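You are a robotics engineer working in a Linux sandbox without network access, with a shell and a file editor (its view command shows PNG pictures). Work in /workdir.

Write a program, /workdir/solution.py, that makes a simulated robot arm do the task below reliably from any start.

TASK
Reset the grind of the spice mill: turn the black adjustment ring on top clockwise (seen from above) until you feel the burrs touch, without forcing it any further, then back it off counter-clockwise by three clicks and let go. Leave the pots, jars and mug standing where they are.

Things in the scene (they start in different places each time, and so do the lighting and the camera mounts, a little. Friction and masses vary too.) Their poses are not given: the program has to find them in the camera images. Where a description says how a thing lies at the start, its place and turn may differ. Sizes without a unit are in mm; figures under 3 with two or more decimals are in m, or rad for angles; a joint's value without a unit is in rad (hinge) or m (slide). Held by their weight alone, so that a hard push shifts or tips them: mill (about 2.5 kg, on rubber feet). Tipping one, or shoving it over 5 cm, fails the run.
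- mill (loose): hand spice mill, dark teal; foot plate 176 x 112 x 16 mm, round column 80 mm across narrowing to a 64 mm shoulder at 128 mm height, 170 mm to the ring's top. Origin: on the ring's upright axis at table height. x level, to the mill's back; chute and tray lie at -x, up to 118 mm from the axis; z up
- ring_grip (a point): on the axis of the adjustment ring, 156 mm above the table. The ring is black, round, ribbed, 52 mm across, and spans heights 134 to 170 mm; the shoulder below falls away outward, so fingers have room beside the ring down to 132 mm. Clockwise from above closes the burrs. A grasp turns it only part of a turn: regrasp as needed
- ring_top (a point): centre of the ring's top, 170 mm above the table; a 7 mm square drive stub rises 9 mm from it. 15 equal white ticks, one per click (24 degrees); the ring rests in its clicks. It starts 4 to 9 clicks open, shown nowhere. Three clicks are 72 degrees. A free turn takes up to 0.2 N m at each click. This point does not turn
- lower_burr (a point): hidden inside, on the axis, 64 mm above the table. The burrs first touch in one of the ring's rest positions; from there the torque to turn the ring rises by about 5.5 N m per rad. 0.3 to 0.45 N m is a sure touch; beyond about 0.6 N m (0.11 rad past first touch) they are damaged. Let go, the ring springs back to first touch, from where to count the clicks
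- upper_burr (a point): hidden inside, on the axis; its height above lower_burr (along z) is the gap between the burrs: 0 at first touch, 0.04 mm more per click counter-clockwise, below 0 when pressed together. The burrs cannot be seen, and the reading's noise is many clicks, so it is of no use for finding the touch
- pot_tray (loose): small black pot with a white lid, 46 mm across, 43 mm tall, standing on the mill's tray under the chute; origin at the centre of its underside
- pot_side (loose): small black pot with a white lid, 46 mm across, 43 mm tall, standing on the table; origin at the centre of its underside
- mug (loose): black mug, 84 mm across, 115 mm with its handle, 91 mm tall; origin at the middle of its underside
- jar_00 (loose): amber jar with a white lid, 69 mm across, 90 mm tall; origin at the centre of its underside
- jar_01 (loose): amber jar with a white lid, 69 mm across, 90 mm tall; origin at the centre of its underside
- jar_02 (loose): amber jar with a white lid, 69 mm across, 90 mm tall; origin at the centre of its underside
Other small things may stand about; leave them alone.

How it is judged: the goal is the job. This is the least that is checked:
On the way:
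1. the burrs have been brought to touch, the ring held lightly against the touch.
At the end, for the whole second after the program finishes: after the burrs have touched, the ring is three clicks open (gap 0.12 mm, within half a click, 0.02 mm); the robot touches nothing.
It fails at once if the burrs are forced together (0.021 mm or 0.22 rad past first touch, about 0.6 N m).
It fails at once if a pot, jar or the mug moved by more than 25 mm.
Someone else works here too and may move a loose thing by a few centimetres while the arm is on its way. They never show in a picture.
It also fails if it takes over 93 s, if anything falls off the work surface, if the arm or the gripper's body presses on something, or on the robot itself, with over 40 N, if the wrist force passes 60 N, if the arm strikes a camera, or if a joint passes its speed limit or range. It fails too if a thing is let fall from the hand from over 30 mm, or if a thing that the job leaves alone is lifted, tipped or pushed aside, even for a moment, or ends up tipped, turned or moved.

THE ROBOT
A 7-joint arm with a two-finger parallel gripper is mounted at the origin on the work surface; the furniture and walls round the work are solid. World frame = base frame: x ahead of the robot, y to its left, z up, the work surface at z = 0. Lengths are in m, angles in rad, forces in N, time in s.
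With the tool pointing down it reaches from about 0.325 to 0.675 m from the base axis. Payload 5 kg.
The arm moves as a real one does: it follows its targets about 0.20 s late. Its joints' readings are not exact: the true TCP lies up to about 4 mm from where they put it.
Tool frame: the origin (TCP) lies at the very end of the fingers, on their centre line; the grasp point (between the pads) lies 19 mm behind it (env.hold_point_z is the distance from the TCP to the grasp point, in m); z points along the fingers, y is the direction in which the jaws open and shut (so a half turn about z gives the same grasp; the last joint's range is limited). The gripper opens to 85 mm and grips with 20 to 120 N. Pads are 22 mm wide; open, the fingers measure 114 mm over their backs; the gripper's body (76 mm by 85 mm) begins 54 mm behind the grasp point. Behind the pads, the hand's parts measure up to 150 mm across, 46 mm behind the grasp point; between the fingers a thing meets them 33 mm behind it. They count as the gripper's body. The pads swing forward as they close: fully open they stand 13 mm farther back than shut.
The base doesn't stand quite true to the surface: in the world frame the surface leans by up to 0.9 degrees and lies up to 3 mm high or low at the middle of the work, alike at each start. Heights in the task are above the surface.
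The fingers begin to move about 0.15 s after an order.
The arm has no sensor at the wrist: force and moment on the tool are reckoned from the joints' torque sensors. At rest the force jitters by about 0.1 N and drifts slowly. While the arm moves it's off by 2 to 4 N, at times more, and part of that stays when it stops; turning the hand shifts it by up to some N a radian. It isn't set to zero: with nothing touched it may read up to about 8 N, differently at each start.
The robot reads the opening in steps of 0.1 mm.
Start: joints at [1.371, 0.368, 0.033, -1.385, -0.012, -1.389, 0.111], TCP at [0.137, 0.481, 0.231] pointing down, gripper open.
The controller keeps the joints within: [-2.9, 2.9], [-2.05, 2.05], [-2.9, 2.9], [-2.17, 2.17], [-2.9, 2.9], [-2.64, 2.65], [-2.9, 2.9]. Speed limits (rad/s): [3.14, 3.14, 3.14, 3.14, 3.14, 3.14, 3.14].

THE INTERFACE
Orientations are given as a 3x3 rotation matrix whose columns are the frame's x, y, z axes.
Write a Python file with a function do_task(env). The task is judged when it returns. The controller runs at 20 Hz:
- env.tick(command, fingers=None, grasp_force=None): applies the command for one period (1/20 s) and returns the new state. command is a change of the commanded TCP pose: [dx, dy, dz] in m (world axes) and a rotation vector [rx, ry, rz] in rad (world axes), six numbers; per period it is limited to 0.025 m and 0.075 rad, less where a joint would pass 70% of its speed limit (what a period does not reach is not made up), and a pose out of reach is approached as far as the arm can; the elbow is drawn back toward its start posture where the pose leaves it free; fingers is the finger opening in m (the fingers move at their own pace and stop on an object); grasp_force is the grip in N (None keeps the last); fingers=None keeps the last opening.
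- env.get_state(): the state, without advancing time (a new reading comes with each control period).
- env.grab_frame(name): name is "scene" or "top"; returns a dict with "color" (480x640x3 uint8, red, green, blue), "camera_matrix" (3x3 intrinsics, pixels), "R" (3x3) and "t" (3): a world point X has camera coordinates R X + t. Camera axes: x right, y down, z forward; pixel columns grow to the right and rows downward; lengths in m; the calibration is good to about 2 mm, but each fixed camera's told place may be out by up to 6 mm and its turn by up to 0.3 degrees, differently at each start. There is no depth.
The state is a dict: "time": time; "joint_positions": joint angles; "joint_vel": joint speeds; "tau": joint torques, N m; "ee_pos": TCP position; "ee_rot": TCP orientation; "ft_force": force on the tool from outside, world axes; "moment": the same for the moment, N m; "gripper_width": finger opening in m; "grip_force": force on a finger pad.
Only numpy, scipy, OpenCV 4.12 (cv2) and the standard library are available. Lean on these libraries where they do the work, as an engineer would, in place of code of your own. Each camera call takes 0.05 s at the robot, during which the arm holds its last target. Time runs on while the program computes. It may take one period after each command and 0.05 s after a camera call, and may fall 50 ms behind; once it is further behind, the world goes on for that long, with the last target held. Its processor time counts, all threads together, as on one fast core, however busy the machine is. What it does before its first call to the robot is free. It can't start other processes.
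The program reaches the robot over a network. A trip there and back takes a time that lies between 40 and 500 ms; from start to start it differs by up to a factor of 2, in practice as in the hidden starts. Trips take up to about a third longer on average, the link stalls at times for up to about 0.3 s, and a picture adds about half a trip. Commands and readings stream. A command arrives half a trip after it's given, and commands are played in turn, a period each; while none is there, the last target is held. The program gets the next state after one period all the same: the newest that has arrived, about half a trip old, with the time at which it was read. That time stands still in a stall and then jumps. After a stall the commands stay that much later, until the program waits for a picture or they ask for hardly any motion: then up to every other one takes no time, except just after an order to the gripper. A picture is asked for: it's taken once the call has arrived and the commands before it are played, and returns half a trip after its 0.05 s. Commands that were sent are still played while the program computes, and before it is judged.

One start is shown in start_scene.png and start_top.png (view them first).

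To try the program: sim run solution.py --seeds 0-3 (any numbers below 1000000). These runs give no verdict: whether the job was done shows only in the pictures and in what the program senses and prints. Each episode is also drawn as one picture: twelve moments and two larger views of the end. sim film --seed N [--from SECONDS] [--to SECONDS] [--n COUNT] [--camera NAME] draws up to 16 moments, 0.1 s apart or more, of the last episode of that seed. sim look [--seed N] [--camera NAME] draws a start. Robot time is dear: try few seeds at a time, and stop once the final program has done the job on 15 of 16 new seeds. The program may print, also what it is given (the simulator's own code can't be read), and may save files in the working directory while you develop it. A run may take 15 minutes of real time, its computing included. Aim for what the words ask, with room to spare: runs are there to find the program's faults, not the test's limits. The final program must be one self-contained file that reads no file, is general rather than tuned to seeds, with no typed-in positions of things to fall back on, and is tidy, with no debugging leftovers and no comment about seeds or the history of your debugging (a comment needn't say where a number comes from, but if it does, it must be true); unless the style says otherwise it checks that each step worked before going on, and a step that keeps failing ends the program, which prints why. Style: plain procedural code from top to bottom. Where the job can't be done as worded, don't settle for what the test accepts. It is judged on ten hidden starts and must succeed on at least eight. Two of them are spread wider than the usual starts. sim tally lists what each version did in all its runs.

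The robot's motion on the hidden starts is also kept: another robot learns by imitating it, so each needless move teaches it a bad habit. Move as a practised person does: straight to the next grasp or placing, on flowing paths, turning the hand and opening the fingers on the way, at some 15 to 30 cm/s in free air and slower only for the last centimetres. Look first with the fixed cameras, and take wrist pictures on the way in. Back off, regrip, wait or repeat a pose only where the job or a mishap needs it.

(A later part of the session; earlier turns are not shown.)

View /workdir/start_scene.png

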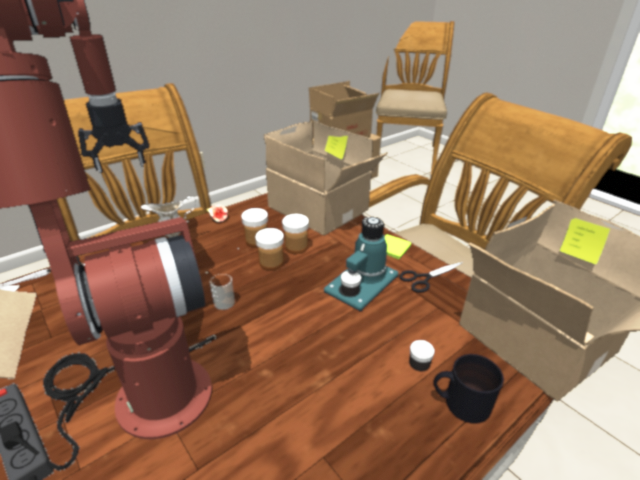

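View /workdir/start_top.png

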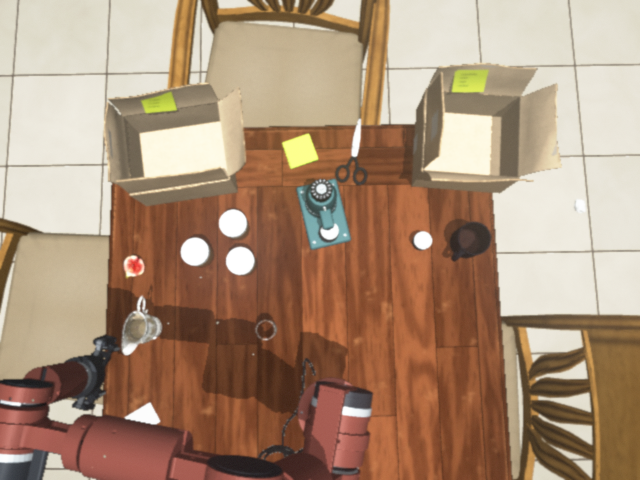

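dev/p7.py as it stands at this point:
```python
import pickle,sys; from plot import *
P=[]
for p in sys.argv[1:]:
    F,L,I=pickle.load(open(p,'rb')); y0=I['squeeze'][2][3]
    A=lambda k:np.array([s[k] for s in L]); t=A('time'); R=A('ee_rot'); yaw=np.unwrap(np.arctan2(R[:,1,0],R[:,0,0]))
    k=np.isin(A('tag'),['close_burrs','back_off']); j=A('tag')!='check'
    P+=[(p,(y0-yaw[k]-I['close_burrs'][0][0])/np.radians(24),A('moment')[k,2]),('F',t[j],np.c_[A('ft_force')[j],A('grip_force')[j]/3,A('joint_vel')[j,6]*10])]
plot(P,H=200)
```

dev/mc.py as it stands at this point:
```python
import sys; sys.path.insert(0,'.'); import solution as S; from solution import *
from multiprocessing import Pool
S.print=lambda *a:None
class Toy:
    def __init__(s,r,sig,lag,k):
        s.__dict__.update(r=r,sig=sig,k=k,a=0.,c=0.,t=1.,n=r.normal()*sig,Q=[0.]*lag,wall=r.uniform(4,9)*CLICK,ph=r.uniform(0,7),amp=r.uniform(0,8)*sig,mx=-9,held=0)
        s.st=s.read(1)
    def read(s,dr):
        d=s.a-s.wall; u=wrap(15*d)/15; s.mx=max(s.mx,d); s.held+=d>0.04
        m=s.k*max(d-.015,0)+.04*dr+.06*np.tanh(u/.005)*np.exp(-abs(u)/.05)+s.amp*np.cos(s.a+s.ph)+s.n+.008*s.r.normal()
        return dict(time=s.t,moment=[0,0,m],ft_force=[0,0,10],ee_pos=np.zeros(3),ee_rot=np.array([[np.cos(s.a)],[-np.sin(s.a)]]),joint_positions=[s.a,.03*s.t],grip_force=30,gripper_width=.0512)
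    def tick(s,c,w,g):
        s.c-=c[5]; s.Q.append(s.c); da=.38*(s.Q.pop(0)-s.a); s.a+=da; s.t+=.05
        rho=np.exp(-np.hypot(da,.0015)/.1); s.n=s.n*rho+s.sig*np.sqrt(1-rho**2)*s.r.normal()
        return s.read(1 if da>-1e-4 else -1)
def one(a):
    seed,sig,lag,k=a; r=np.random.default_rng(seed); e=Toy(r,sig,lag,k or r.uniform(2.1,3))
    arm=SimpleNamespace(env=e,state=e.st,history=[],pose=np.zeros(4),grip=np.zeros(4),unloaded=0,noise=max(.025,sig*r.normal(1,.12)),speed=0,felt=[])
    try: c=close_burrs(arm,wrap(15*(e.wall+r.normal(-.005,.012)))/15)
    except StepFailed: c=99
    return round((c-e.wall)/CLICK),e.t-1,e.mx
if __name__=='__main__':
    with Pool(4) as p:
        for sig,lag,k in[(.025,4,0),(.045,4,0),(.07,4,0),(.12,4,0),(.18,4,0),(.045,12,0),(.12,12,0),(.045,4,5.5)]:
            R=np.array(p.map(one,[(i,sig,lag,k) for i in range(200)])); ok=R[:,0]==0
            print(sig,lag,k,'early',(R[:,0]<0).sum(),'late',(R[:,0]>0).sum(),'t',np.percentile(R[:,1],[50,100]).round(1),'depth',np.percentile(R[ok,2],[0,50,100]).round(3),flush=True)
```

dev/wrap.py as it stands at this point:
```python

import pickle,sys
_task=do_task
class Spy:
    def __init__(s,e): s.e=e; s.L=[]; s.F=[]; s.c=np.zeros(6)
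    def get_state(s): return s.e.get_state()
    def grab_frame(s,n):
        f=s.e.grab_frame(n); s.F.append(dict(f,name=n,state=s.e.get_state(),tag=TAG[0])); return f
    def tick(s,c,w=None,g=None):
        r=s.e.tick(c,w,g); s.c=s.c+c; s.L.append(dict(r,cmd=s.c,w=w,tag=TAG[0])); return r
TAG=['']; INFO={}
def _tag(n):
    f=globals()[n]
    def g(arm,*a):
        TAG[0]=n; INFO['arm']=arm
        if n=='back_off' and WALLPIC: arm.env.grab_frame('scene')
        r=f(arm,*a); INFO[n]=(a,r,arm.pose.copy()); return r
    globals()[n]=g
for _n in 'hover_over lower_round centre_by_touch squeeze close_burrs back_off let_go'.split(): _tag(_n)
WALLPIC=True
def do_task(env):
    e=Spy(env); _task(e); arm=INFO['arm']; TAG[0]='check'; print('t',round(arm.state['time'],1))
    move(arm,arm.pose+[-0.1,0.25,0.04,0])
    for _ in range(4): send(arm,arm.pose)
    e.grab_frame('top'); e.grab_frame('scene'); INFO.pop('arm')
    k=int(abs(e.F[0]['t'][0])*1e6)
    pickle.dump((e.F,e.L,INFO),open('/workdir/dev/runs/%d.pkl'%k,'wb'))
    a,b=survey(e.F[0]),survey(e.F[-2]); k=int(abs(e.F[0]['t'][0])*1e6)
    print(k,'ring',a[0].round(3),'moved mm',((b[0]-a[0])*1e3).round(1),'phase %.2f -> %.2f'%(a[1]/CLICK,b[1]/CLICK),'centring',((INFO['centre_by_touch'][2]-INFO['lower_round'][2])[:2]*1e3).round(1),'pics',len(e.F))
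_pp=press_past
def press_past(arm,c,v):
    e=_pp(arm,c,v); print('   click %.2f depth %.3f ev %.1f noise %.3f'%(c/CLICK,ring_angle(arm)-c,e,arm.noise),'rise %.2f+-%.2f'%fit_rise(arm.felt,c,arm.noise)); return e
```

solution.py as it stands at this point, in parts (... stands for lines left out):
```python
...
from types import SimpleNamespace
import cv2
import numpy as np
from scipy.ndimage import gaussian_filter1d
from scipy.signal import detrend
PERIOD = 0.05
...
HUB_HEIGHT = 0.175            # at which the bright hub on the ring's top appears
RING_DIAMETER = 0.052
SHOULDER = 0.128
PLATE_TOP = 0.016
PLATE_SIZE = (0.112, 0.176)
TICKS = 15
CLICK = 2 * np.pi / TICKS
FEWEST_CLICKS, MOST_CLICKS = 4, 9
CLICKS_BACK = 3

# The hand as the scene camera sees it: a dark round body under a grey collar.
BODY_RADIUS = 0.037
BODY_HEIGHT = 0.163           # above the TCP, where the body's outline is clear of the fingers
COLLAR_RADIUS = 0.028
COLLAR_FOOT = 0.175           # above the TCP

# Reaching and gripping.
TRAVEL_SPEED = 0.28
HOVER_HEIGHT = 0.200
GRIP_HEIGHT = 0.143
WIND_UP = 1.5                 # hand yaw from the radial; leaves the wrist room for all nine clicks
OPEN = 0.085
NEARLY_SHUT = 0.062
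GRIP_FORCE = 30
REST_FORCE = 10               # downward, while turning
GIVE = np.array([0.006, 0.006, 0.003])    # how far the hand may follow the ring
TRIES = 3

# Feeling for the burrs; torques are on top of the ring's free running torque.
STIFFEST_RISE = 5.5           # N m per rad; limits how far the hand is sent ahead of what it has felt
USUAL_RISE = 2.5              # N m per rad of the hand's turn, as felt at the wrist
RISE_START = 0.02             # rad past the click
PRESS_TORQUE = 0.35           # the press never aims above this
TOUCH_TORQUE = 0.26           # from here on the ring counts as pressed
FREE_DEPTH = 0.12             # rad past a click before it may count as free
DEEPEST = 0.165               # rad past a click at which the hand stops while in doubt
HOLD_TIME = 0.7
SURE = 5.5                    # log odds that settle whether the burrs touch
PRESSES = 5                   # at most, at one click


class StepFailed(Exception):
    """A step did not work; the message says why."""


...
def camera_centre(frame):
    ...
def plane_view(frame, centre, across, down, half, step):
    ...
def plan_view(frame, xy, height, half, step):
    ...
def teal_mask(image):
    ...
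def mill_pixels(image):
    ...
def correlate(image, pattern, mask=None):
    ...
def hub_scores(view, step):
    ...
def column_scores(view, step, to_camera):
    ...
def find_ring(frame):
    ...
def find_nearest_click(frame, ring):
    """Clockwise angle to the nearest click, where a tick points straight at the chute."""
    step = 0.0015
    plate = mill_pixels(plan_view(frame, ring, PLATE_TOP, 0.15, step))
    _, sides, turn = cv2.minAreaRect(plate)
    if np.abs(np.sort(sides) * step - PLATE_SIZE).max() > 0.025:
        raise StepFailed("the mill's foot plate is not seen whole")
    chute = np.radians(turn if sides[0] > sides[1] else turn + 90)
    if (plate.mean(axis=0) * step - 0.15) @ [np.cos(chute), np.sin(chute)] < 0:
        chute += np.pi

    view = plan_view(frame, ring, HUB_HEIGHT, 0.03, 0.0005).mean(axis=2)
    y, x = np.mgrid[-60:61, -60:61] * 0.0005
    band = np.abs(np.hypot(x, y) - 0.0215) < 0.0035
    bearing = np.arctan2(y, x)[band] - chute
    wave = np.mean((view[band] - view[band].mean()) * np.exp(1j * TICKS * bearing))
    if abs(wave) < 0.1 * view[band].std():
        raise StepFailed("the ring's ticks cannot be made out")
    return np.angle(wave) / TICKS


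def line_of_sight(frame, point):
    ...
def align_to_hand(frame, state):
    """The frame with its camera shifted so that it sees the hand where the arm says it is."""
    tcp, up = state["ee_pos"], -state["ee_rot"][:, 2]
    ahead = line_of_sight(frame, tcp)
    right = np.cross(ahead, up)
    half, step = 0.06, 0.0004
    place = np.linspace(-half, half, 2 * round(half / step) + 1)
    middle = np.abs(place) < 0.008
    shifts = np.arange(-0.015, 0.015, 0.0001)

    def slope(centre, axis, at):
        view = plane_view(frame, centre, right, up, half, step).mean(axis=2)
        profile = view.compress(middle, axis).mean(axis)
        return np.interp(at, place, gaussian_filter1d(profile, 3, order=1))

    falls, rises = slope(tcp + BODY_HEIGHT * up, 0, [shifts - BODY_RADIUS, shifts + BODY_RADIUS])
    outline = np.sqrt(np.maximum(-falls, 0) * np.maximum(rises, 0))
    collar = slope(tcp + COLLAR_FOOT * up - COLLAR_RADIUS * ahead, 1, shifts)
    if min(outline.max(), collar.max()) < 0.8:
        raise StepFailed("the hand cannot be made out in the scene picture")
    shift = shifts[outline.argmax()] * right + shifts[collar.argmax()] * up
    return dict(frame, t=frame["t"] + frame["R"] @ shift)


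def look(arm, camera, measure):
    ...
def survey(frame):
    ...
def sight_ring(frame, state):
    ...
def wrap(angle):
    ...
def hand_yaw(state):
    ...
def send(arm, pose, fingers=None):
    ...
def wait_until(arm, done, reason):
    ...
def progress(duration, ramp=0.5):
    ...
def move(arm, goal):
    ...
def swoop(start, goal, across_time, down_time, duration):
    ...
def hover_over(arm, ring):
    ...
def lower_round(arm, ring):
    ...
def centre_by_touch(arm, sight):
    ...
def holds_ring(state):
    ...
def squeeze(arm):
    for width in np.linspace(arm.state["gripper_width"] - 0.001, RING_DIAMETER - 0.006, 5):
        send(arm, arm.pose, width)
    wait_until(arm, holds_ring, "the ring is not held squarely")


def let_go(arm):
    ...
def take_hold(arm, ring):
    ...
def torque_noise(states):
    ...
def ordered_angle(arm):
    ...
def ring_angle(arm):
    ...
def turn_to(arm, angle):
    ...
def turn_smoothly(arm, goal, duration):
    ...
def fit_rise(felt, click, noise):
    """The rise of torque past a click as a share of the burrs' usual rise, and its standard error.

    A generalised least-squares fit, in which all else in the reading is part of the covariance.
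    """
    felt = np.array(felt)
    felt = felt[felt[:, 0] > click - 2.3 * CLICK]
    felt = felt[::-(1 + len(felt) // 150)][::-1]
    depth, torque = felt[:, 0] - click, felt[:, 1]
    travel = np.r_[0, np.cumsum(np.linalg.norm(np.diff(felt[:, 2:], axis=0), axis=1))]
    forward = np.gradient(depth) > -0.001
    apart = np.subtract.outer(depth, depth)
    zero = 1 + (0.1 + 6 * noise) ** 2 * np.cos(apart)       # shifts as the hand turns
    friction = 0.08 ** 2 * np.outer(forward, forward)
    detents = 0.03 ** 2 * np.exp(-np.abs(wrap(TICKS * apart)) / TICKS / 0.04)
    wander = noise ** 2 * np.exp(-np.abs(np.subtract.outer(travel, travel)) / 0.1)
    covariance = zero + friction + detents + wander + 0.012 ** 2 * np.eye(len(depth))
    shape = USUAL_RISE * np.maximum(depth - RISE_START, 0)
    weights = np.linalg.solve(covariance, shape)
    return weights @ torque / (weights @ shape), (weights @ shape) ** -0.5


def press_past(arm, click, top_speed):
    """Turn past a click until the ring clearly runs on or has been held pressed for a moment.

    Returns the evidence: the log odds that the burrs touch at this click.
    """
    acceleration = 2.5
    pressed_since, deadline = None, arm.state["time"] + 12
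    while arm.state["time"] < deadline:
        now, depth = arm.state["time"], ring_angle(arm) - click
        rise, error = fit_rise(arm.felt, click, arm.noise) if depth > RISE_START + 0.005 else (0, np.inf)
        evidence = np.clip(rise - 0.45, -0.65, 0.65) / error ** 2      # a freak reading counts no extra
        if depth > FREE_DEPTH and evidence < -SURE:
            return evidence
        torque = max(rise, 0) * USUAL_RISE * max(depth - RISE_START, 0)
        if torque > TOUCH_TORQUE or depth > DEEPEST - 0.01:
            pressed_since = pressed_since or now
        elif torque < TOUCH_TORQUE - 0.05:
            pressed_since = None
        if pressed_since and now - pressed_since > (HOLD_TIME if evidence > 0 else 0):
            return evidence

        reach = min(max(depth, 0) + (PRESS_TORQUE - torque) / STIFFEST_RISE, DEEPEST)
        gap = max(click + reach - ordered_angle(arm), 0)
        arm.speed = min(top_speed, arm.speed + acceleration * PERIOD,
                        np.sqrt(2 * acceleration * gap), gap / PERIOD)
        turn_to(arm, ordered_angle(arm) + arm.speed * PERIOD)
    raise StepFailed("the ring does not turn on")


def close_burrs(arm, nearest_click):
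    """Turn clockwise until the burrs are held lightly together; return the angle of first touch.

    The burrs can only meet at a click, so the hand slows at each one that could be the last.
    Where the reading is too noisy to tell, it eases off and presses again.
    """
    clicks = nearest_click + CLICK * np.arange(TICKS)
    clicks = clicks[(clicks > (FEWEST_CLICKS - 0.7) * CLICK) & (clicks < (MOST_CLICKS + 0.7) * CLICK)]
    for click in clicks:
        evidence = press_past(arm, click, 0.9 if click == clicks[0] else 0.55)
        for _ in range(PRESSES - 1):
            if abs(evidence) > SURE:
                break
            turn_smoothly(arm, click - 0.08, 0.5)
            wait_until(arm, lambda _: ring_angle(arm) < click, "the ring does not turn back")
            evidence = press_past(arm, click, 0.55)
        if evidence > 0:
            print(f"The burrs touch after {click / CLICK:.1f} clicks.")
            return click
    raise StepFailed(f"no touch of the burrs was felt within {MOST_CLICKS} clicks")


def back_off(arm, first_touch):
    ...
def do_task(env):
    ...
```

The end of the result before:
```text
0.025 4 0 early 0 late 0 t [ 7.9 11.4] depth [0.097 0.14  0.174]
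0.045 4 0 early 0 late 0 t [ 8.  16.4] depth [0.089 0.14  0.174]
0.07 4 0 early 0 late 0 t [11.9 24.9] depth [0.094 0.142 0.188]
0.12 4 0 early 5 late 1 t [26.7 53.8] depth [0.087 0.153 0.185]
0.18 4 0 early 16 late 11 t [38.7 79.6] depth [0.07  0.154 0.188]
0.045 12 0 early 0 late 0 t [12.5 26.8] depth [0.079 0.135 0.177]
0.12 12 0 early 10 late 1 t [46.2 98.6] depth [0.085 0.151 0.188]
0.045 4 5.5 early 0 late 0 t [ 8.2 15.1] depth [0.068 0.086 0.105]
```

```bash
cd /workdir; python3 - <<'E'
s=open('solution.py').read()
def rep(a,b):
    global s
    assert a in s,a; s=s.replace(a,b)
rep('''(HOLD_TIME if evidence > 0 else 0):''','''(HOLD_TIME if evidence > SURE else 0.15):''')
rep('''            if abs(evidence) > SURE:
                break
            turn_smoothly(arm, click - 0.08, 0.5)
            wait_until(arm, lambda _: ring_angle(arm) < click, "the ring does not turn back")
''','''            if abs(evidence) > SURE or arm.state["time"] > LAST_REPEAT:
                break
            reached = ordered_angle(arm)
            turn_smoothly(arm, click - 0.03, 0.5)
            turn_smoothly(arm, reached, 0.5)
''')
rep("PRESSES = 5                   # at most, at one click","PRESSES = 10                  # at most, at one click\nLAST_REPEAT = 70              # s; after this there is no time to press twice")
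rep("// 150","// 250")
open('solution.py','w').write(s)
E
OMP_NUM_THREADS=1 OPENBLAS_NUM_THREADS=1 python3 dev/mc.py
mv dev/runs/* dev/old; cat solution.py dev/wrap.py > dev/t.py; sim run dev/t.py --seeds 7-12; python3 dev/p7.py dev/runs/*
```

View /tmp/a.png

```text
0.025 4 0 early 0 late 0 t [ 7.9 11.4] depth [0.097 0.14  0.174]
0.045 4 0 early 0 late 0 t [ 8.  14.8] depth [0.097 0.138 0.173]
0.07 4 0 early 0 late 0 t [11.2 20.3] depth [0.094 0.141 0.188]
0.12 4 0 early 0 late 0 t [21.9 57.3] depth [0.085 0.15  0.182]
0.18 4 0 early 11 late 2 t [37.9 70.3] depth [0.093 0.153 0.185]
0.045 12 0 early 0 late 0 t [12.3 21.6] depth [0.079 0.133 0.18 ]
0.12 12 0 early 2 late 0 t [29.8 68.2] depth [0.096 0.15  0.185]
0.045 4 5.5 early 0 late 0 t [ 8.8 15. ] depth [0.064 0.086 0.107]
seed 7: ran (17.54 s)
  peaks (forces smoothed over 0.04 s; joint_speed as a share of its limit): {'wrist_N': 28.25, 'joint_speed': 0.3}
  printed:
       click 4.02 depth 0.114 ev 9.8 noise 0.044 rise 1.41+-0.26
    The burrs touch after 4.0 clicks.
    Done: the ring is 3 clicks open.
    t 14.0
    28741 ring [0.431 0.011] moved mm [ 0. -0.] phase 0.02 -> 0.02 centring [2.5 2.7] pics 5
seed 8: ran (18.16 s)
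  peaks (forces smoothed over 0.04 s; joint_speed as a share of its limit): {'wrist_N': 29.77, 'joint_speed': 0.3}
  printed:
       click 3.73 depth 0.126 ev -11.0 noise 0.044 rise -0.31+-0.24
       click 4.73 depth 0.112 ev 9.3 noise 0.044 rise 1.41+-0.27
    The burrs touch after 4.7 clicks.
    Done: the ring is 3 clicks open.
    t 14.8
    48382 ring [0.482 0.137] moved mm [0.5 0.1] phase -0.27 -> -0.00 centring [2.3 2.7] pics 5
seed 9: ran (21.87 s, 0.06 s of it while the program computed)
  peaks (forces smoothed over 0.04 s; joint_speed as a share of its limit): {'wrist_N': 35.16, 'joint_speed': 0.3}
  printed:
       click 3.34 depth 0.123 ev -6.1 noise 0.058 rise -0.13+-0.31
       click 4.34 depth 0.122 ev -6.1 noise 0.058 rise -0.13+-0.31
       click 5.34 depth 0.124 ev -7.2 noise 0.058 rise -0.30+-0.30
       click 6.34 depth 0.153 ev 7.6 noise 0.058 rise 0.95+-0.26
    The burrs touch after 6.3 clicks.
    Done: the ring is 3 clicks open.
    t 18.4
    60607 ring [ 0.544 -0.03 ] moved mm [ 0.1 -0.4] phase 0.34 -> -0.01 centring [2.1 1.7] pics 5
seed 10: ran (33.65 s, 0.07 s of it while the program computed)
  peaks (forces smoothed over 0.04 s; joint_speed as a share of its limit): {'wrist_N': 34.9, 'joint_speed': 0.31}
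  printed:
       click 3.68 depth 0.163 ev -1.5 noise 0.094 rise 0.25+-0.37
       click 3.68 depth 0.164 ev -3.7 noise 0.094 rise 0.18+-0.27
       click 3.68 depth 0.164 ev -2.3 noise 0.094 rise 0.32+-0.23
       click 3.68 depth 0.163 ev -2.7 noise 0.094 rise 0.33+-0.21
       click 3.68 depth 0.161 ev -2.9 noise 0.094 rise 0.33+-0.20
       click 3.68 depth 0.161 ev -4.9 noise 0.094 rise 0.27+-0.19
       click 3.68 depth 0.128 ev -5.6 noise 0.094 rise 0.25+-0.19
       click 4.68 depth 0.162 ev -4.9 noise 0.094 rise -0.11+-0.34
       click 4.68 depth 0.128 ev -7.8 noise 0.094 rise -0.11+-0.27
       click 5.68 depth 0.162 ev 2.6 noise 0.094 rise 0.78+-0.36
       click 5.68 depth 0.161 ev 4.8 noise 0.094 rise 0.78+-0.26
       click 5.68 depth 0.163 ev 8.9 noise 0.094 rise 0.92+-0.23
    The burrs touch after 5.7 clicks.
    Done: the ring is 3 clicks open.
    t 30.3
    38586 ring [0.516 0.016] moved mm [-0.6 -0.7] phase -0.32 -> 0.01 centring [1.2 1.1] pics 5
seed 11: ran (17.07 s)
  peaks (forces smoothed over 0.04 s; joint_speed as a share of its limit): {'wrist_N': 31.66, 'joint_speed': 0.3}
  printed:
       click 3.44 depth 0.126 ev -13.2 noise 0.035 rise -0.08+-0.20
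       click 4.44 depth 0.146 ev 22.4 noise 0.035 rise 1.09+-0.17
    The burrs touch after 4.4 clicks.
    Done: the ring is 3 clicks open.
    t 13.9
    45711 ring [0.447 0.099] moved mm [0. 0.] phase 0.44 -> -0.01 centring [2.8 3.3] pics 5
seed 12: ran (36.05 s)
  peaks (forces smoothed over 0.04 s; joint_speed as a share of its limit): {'wrist_N': 35.4, 'joint_speed': 0.3}
  printed:
       click 3.87 depth 0.161 ev -0.5 noise 0.113 rise 0.36+-0.44
       click 3.87 depth 0.161 ev -3.9 noise 0.113 rise 0.06+-0.32
       click 3.87 depth 0.162 ev -4.6 noise 0.113 rise 0.11+-0.27
       click 3.87 depth 0.123 ev -7.0 noise 0.113 rise 0.01+-0.25
       click 4.87 depth 0.162 ev -3.9 noise 0.113 rise -0.38+-0.41
       click 4.87 depth 0.123 ev -6.3 noise 0.113 rise -0.59+-0.32
       click 5.87 depth 0.163 ev -1.1 noise 0.113 rise 0.27+-0.41
       click 5.87 depth 0.162 ev -2.5 noise 0.113 rise 0.22+-0.30
       click 5.87 depth 0.157 ev -5.7 noise 0.113 rise 0.05+-0.26
       click 6.87 depth 0.162 ev -3.9 noise 0.113 rise -0.76+-0.41
       click 6.87 depth 0.123 ev -6.2 noise 0.113 rise -0.60+-0.32
       click 7.87 depth 0.117 ev 2.3 noise 0.113 rise 1.34+-0.54
       click 7.87 depth 0.112 ev 4.5 noise 0.113 rise 1.55+-0.38
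       click 7.87 depth 0.122 ev 6.6 noise 0.113 rise 1.49+-0.31
    The burrs touch after 7.9 clicks.
    Done: the ring is 3 clicks open.
    t 32.8
    31350 ring [ 0.432 -0.002] moved mm [-0.1 -0.1] phase -0.13 -> -0.01 centring [-5.5 -6.1] pics 5
seed 7 drawn, picture: /workdir/pics/film_25_7.png
seed 8 drawn, picture: /workdir/pics/film_25_8.png
seed 9 drawn, picture: /workdir/pics/film_25_9.png
seed 10 drawn, picture: /workdir/pics/film_25_10.png
seed 11 drawn, picture: /workdir/pics/film_25_11.png
seed 12 drawn, picture: /workdir/pics/film_25_12.png
6 run
```

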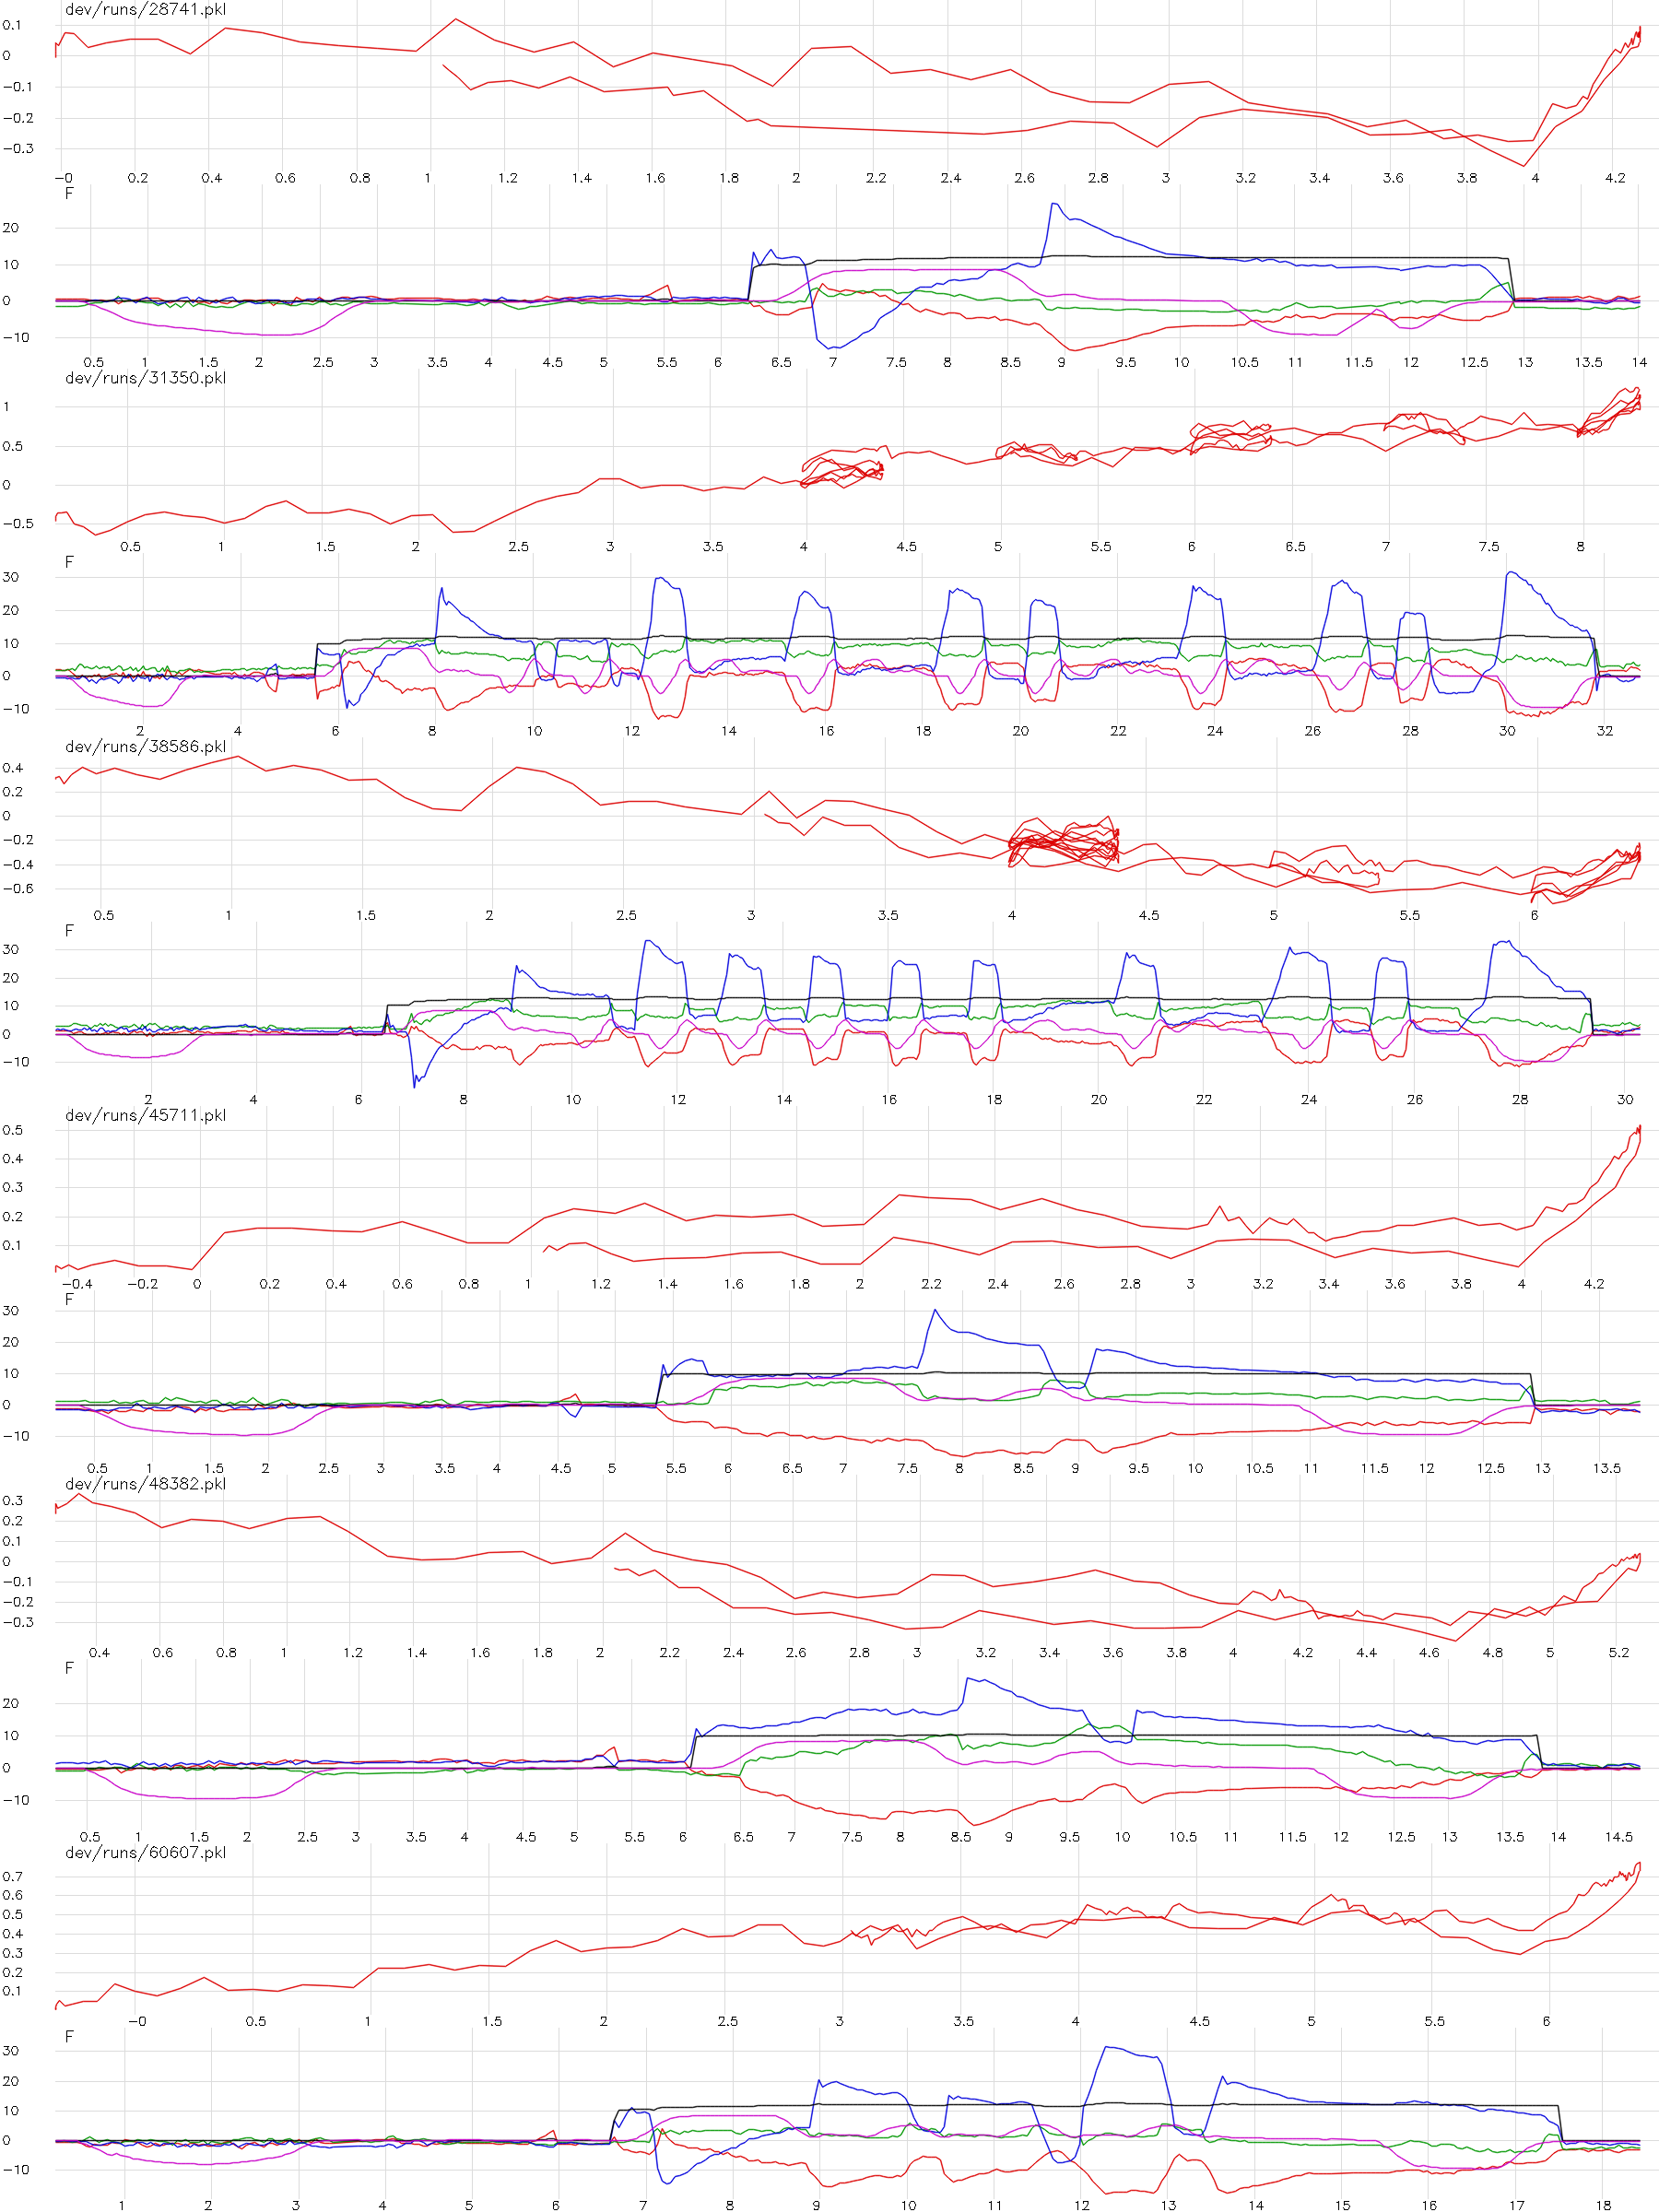

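```bash
cd /workdir; cat > dev/p15.py <<'E'
import pickle,glob,sys; sys.path.insert(0,'.'); from solution import *
np.set_printoptions(linewidth=200,suppress=True,precision=3)
kn=np.array([-.2094,-.14,-.08,-.04,-.015,0,.015,.04,.08,.12,.16]); wk=np.array([0,.02,.04,.07,.1,.13,.165])
H=0;b=0;IM=[]
for p in glob.glob('dev/runs/*')+['dev/old/28404.pkl','dev/old/53027.pkl']:
    F,L,I=pickle.load(open(p,'rb')); nz=torque_noise([s for s in L if s['tag'] in('hover_over','lower_round')])
    L=[s for s in {s['time']:s for s in L}.values() if s['tag'] in('close_burrs','back_off')][8:]
    A=lambda k:np.array([s[k] for s in L]); yaw=np.unwrap([hand_yaw(s) for s in L]); m=A('moment')[:,2]
    d=I['squeeze'][2][3]-yaw-I['close_burrs'][1]; fw=(np.gradient(d)>-.001)*1.
    tr=np.r_[0,np.cumsum(np.linalg.norm(np.diff(A('joint_positions'),axis=0),axis=1))]; ap=np.subtract.outer(d,d)
    K=1+(.1+6*nz)**2*np.cos(ap)+nz**2*np.exp(-np.abs(np.subtract.outer(tr,tr))/.1)+.012**2*np.eye(len(d))
    X=np.c_[np.array([np.interp(d,kn,e,period=CLICK) for e in np.eye(len(kn))[1:]]+[np.interp(d,wk,e) for e in np.eye(len(wk))[1:]]).T,fw]
    W=np.linalg.solve(K,X); H=H+X.T@W; b=b+W.T@m
    f=F[1]; st=f['state']; tcp,up=st['ee_pos'],-st['ee_rot'][:,2]; ah=line_of_sight(f,tcp); rt=np.cross(ah,up)
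    v=plane_view(f,tcp+.2*up-.031*ah,rt,up,.02,.0004).astype(float); pr=((v[...,0]-v[...,1]))[:,30:71].mean(1); red=gaussian_filter1d(pr,3,order=1)
    sh=(camera_centre(f)-camera_centre(align_to_hand(f,st)))[2]; al=(I['centre_by_touch'][2]-I['lower_round'][2])[:3]@ah
    el=(camera_centre(f)[2]-.175)/np.linalg.norm((camera_centre(f)-tcp)[:2])
    def ph(f):
        r=find_ring(f); v=plan_view(f,r,HUB_HEIGHT,.04,.0005).min(2).astype(float); y,x=np.mgrid[-80:81,-80:81]*.0005
        x=x+.003*ah[0]; y=y+.003*ah[1]; be=wrap(np.arctan2(y,x)-np.arctan2(-ah[1],-ah[0])); k=(np.abs(np.hypot(x,y)-.0215)<.0035)&(np.abs(be)<.63)
        z=np.mean((v[k]-v[k].mean())*np.exp(15j*be[k]))/v[k].std(); return np.angle(z)/15,abs(z)
    try: a,c=ph(F[-3]),ph(F[-1]); tk='ring depth %.3f (q %.2f %.2f) hand %.3f'%(wrap(15*(c[0]-a[0]))/15,a[1],c[1],d[A('tag')=='back_off'].max())
    except StepFailed: tk=''
    print(p,'need z %.1f collar %.1f red %.1f (%.1f)'%((sh-al*el)*1e3,sh*1e3,red.argmax()*.4-20,red.max()),tk)
    IM.append(np.vstack([plane_view(f,tcp+.18*up,rt,-up,.05,.0005),plan_view(F[-3],tcp[:2],.175,.05,.0005)])[...,::-1])
x=np.linalg.solve(H,b); e=np.sqrt(np.diag(np.linalg.inv(H)))
print(kn[1:],x[:10],e[:10],wk[1:],x[10:],e[10:],sep='\n'); cv2.imwrite('/tmp/a.png',np.hstack(IM))
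E
python3 dev/p15.py
```

View /tmp/a.png

```text
dev/runs/60607.pkl need z 3.8 collar 5.6 red 5.6 (2.6) ring depth 0.120 (q 0.27 0.45) hand 0.161
dev/runs/28741.pkl need z -2.1 collar 0.4 red -1.6 (1.4) ring depth 0.069 (q 0.06 0.49) hand 0.116
dev/runs/31350.pkl need z -0.3 collar -6.4 red -0.8 (2.5) ring depth 0.128 (q 0.35 0.49) hand 0.123
dev/runs/45711.pkl need z -4.9 collar -2.0 red -1.6 (3.2) ring depth -0.161 (q 0.16 0.29) hand 0.146
dev/runs/38586.pkl need z 6.1 collar 7.2 red 7.2 (3.1) 
dev/runs/48382.pkl need z 1.0 collar 3.2 red 2.8 (2.2) 
dev/old/28404.pkl need z 7.9 collar 6.8 red 6.8 (2.8) ring depth -0.125 (q 0.19 0.48) hand 0.143
dev/old/53027.pkl need z -0.9 collar -0.4 red 1.2 (2.7) ring depth -0.124 (q 0.12 0.51) hand 0.120
[-0.14  -0.08  -0.04  -0.015  0.     0.015  0.04   0.08   0.12   0.16 ]
[-0.007 -0.017 -0.033 -0.054  0.003  0.051  0.04   0.035  0.011 -0.001]
[0.009 0.01  0.01  0.011 0.01  0.01  0.01  0.01  0.009 0.009]
[0.02  0.04  0.07  0.1   0.13  0.165]
[-0.007  0.008  0.105  0.201  0.308  0.449  0.023]
[0.013 0.015 0.016 0.018 0.021 0.029 0.003]
```

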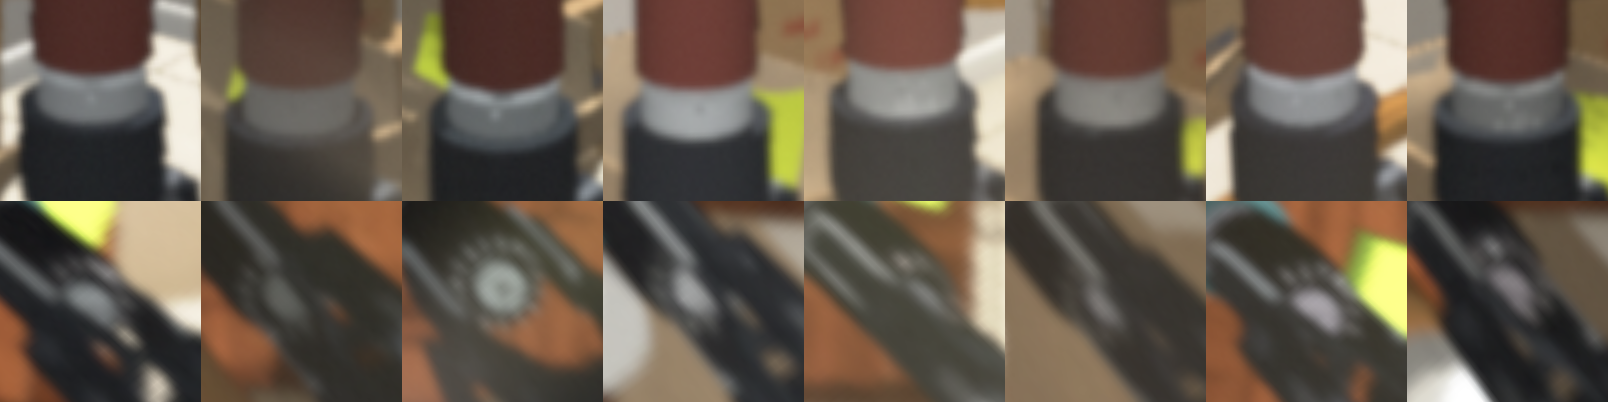

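```bash
cd /workdir; python3 - <<'E'
s=open('solution.py').read()
def rep(a,b):
    global s
    assert a in s,a; s=s.replace(a,b)
rep("a dark round body under a grey collar.","a dark round body, and above it a red sleeve.")
rep("COLLAR_RADIUS = 0.028\nCOLLAR_FOOT = 0.175 ","SLEEVE_RADIUS = 0.031\nSLEEVE_FOOT = 0.201 ")
i=s.index("    def slope("); j=s.index("    return dict(frame")
s=s[:i]+'''    view = plane_view(frame, tcp + BODY_HEIGHT * up, right, up, half, step)
    brightens = gaussian_filter1d(view[middle].mean(axis=(0, 2)), 3, order=1)
    left_edge, right_edge = np.interp([shifts - BODY_RADIUS, shifts + BODY_RADIUS], place, brightens)
    outline = np.sqrt(np.maximum(-left_edge, 0) * np.maximum(right_edge, 0))

    view = plane_view(frame, tcp + SLEEVE_FOOT * up - SLEEVE_RADIUS * ahead, right, up, half, step)
    reddens = gaussian_filter1d(view[:, middle].mean(axis=1) @ [1, -1, 0], 3, order=1)
    sleeve = np.interp(shifts, place, reddens)

    if min(outline.max(), sleeve.max()) < 0.4:
        raise StepFailed("the hand cannot be made out")
    shift = shifts[outline.argmax()] * right + shifts[sleeve.argmax()] * up
'''+s[j:]
rep("USUAL_RISE = 2.5","USUAL_RISE = 3.3"); rep("RISE_START = 0.02 ","RISE_START = 0.035"); rep("DEEPEST = 0.165","DEEPEST = 0.15 ")
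rep('''    depth, torque = felt[:, 0] - click, felt[:, 1]
''','''    depth = felt[:, 0] - click
    phase = wrap(TICKS * depth) / TICKS
    torque = felt[:, 1] - CLICK_TORQUE * np.tanh(phase / 0.01) * np.exp(-np.abs(phase) / 0.08)
''')
rep("detents = 0.03 ** 2 * np.exp(-np.abs(wrap(TICKS * apart)) / TICKS / 0.04)","detents = 0.025 ** 2 * np.exp(-np.abs(wrap(TICKS * apart)) / TICKS / 0.03)")
rep("PRESS_TORQUE = 0.35 ","CLICK_TORQUE = 0.06           # usual pull toward the nearest click\nPRESS_TORQUE = 0.36 ")
rep('''where a tick points straight at the chute."""''','''where a tick points at the chute; None if unreadable."""''')
rep('''    if abs(wave) < 0.1 * view[band].std():
        raise StepFailed("the ring's ticks cannot be made out")
    return np.angle(wave) / TICKS
''','''    return np.angle(wave) / TICKS if abs(wave) > 1 else None
''')
rep('''    Where the reading is too noisy to tell, it eases off and presses again.
    """
    clicks = nearest_click + CLICK * np.arange(TICKS)
''','''    Where the reading is too noisy to tell, it eases off and presses again. If the ticks could
    not be read, a click may lie anywhere and the hand feels its way throughout.
    """
    if nearest_click is None:
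        clicks = CLICK * np.arange(0, TICKS, 0.1)
    else:
        clicks = nearest_click + CLICK * np.arange(TICKS)
''')
rep('''"the ring is not held squarely")
''','''"the ring is not held squarely")
    send(arm, arm.pose - [0, 0, 0.0005, 0])     # keeps the mill on its feet as the turn begins
''')
open('solution.py','w').write(s)
m=open('dev/mc.py').read()
m=m.replace("d-.015","d-(.04 if s.k<5 else 0)").replace("uniform(2.1,3)","uniform(2.8,4)").replace("+.04*dr+.06*np.tanh(u/.005)*np.exp(-abs(u)/.05)","+.025*dr+s.det*np.tanh(u/.005)*np.exp(-abs(u)/.08)").replace("mx=-9","mx=-9,det=r.uniform(.03,.12)")
m=m.replace("close_burrs(arm,wrap","close_burrs(arm,None if lag==5 else wrap").replace("(.045,4,5.5)","(.045,4,5.5),(.045,5,0)")
open('dev/mc.py','w').write(m)
E
OMP_NUM_THREADS=1 OPENBLAS_NUM_THREADS=1 python3 dev/mc.py
mv dev/runs/* dev/old; sed -i 's/WALLPIC=True/WALLPIC=False/' dev/wrap.py
for k in 0 1 2 3; do cat solution.py dev/wrap.py > dev/t.py; cat >> dev/t.py <<E
_th=take_hold
def take_hold(arm,ring):
    a=0.78+$k*np.pi/2; return _th(arm,ring+0.04*np.array([np.cos(a),np.sin(a)]))
E
sim run dev/t.py --seeds $((13+k)); done
python3 - <<'E'
import pickle,glob,sys; sys.path.insert(0,'.'); from solution import *
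I=[]
for p in glob.glob('dev/runs/*'):
    F=pickle.load(open(p,'rb'))[0]; c=[]
    for f in F[1:3]:
        v=plan_view(f,f['state']['ee_pos'][:2],.175,.1,.0005)[...,::-1].copy()
        try: cv2.circle(v,np.int32(200+(find_ring(f)-f['state']['ee_pos'][:2])/.0005),26,(0,255,0))
        except StepFailed: pass
        c.append(v)
    I.append(np.vstack(c))
cv2.imwrite('/tmp/a.png',np.hstack(I))
E
```

View /tmp/a.png

```text
0.025 4 0 early 0 late 0 t [ 7.8 11.1] depth [0.111 0.135 0.165]
0.045 4 0 early 0 late 1 t [ 7.9 12.7] depth [0.103 0.136 0.167]
0.07 4 0 early 0 late 0 t [ 9.6 20.3] depth [0.099 0.135 0.171]
0.12 4 0 early 1 late 0 t [16.8 41.4] depth [0.085 0.138 0.173]
0.18 4 0 early 8 late 0 t [27.1 70.1] depth [0.101 0.14  0.175]
0.045 12 0 early 0 late 0 t [11.3 18.7] depth [0.096 0.13  0.172]
0.12 12 0 early 1 late 0 t [23.1 63.8] depth [0.102 0.138 0.175]
0.045 4 5.5 early 0 late 0 t [ 7.7 12.4] depth [0.058 0.094 0.128]
0.045 5 0 early 0 late 0 t [19.  39.1] depth [0.062 0.102 0.167]
seed 13: ran (31.32 s)
  peaks (forces smoothed over 0.04 s; joint_speed as a share of its limit): {'wrist_N': 39.76, 'joint_speed': 0.33}
  printed:
       click 3.51 depth 0.135 ev -6.0 noise 0.087 rise -0.37+-0.33
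       click 4.51 depth 0.149 ev 1.6 noise 0.087 rise 0.59+-0.30
       click 4.51 depth 0.150 ev -2.5 noise 0.087 rise 0.34+-0.21
       click 4.51 depth 0.125 ev -6.4 noise 0.087 rise 0.23+-0.19
       click 5.51 depth 0.149 ev -5.6 noise 0.087 rise -0.01+-0.29
       click 6.51 depth 0.151 ev -0.8 noise 0.087 rise 0.38+-0.29
       click 6.51 depth 0.125 ev -7.2 noise 0.087 rise 0.11+-0.22
       click 7.51 depth 0.128 ev 3.5 noise 0.087 rise 0.85+-0.34
       click 7.51 depth 0.151 ev 9.5 noise 0.087 rise 0.90+-0.22
    The burrs touch after 7.5 clicks.
    Done: the ring is 3 clicks open.
    t 27.7
    64915 ring [0.438 0.171] moved mm [ 1.  -0.3] phase -0.49 -> 0.01 centring [1.  1.4] pics 5
seed 13 drawn, picture: /workdir/pics/film_26_13.png
1 run
seed 14: ran (19.36 s, 0.07 s of it while the program computed)
  peaks (forces smoothed over 0.04 s; joint_speed as a share of its limit): {'wrist_N': 25.86, 'joint_speed': 0.3}
  printed:
       click 4.30 depth 0.145 ev 4.2 noise 0.068 rise 0.72+-0.26
       click 4.30 depth 0.147 ev 12.9 noise 0.068 rise 0.86+-0.18
    The burrs touch after 4.3 clicks.
    Done: the ring is 3 clicks open.
    t 16.0
    63661 ring [0.519 0.064] moved mm [ 1.2 -1.8] phase 0.30 -> 0.01 centring [-2.1 -2.2] pics 5
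seed 14 drawn, picture: /workdir/pics/film_27_14.png
1 run
seed 15: ran (20.97 s, 0.07 s of it while the program computed)
  peaks (forces smoothed over 0.04 s; joint_speed as a share of its limit): {'wrist_N': 27.48, 'joint_speed': 0.3}
  printed:
       click 3.42 depth 0.129 ev -5.7 noise 0.078 rise -0.14+-0.32
       click 4.42 depth 0.145 ev 5.4 noise 0.078 rise 0.88+-0.28
       click 4.42 depth 0.149 ev 11.6 noise 0.078 rise 0.90+-0.20
    The burrs touch after 4.4 clicks.
    Done: the ring is 3 clicks open.
    t 17.7
    59520 ring [0.511 0.036] moved mm [ 0.8 -0.8] phase 0.42 -> 0.01 centring [-0.7 -0.7] pics 5
seed 15 drawn, picture: /workdir/pics/film_28_15.png
1 run
seed 16: ran (28.86 s, 0.07 s of it while the program computed)
  peaks (forces smoothed over 0.04 s; joint_speed as a share of its limit): {'wrist_N': 36.95, 'joint_speed': 0.3}
  printed:
       click 4.25 depth 0.146 ev -5.3 noise 0.095 rise -0.15+-0.34
       click 4.25 depth 0.128 ev -6.0 noise 0.095 rise 0.10+-0.24
       click 5.25 depth 0.147 ev -5.5 noise 0.095 rise -0.11+-0.32
       click 6.25 depth 0.148 ev -5.6 noise 0.095 rise -0.13+-0.32
       click 7.25 depth 0.144 ev 4.1 noise 0.095 rise 0.90+-0.33
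       click 7.25 depth 0.150 ev 5.4 noise 0.095 rise 0.73+-0.23
       click 7.25 depth 0.152 ev 11.0 noise 0.095 rise 0.86+-0.19
    The burrs touch after 7.2 clicks.
    Done: the ring is 3 clicks open.
    t 25.4
    49855 ring [ 0.477 -0.117] moved mm [0.6 0.2] phase 0.25 -> -0.01 centring [-3.3 -2.7] pics 5
seed 16 drawn, picture: /workdir/pics/film_29_16.png
1 run
```

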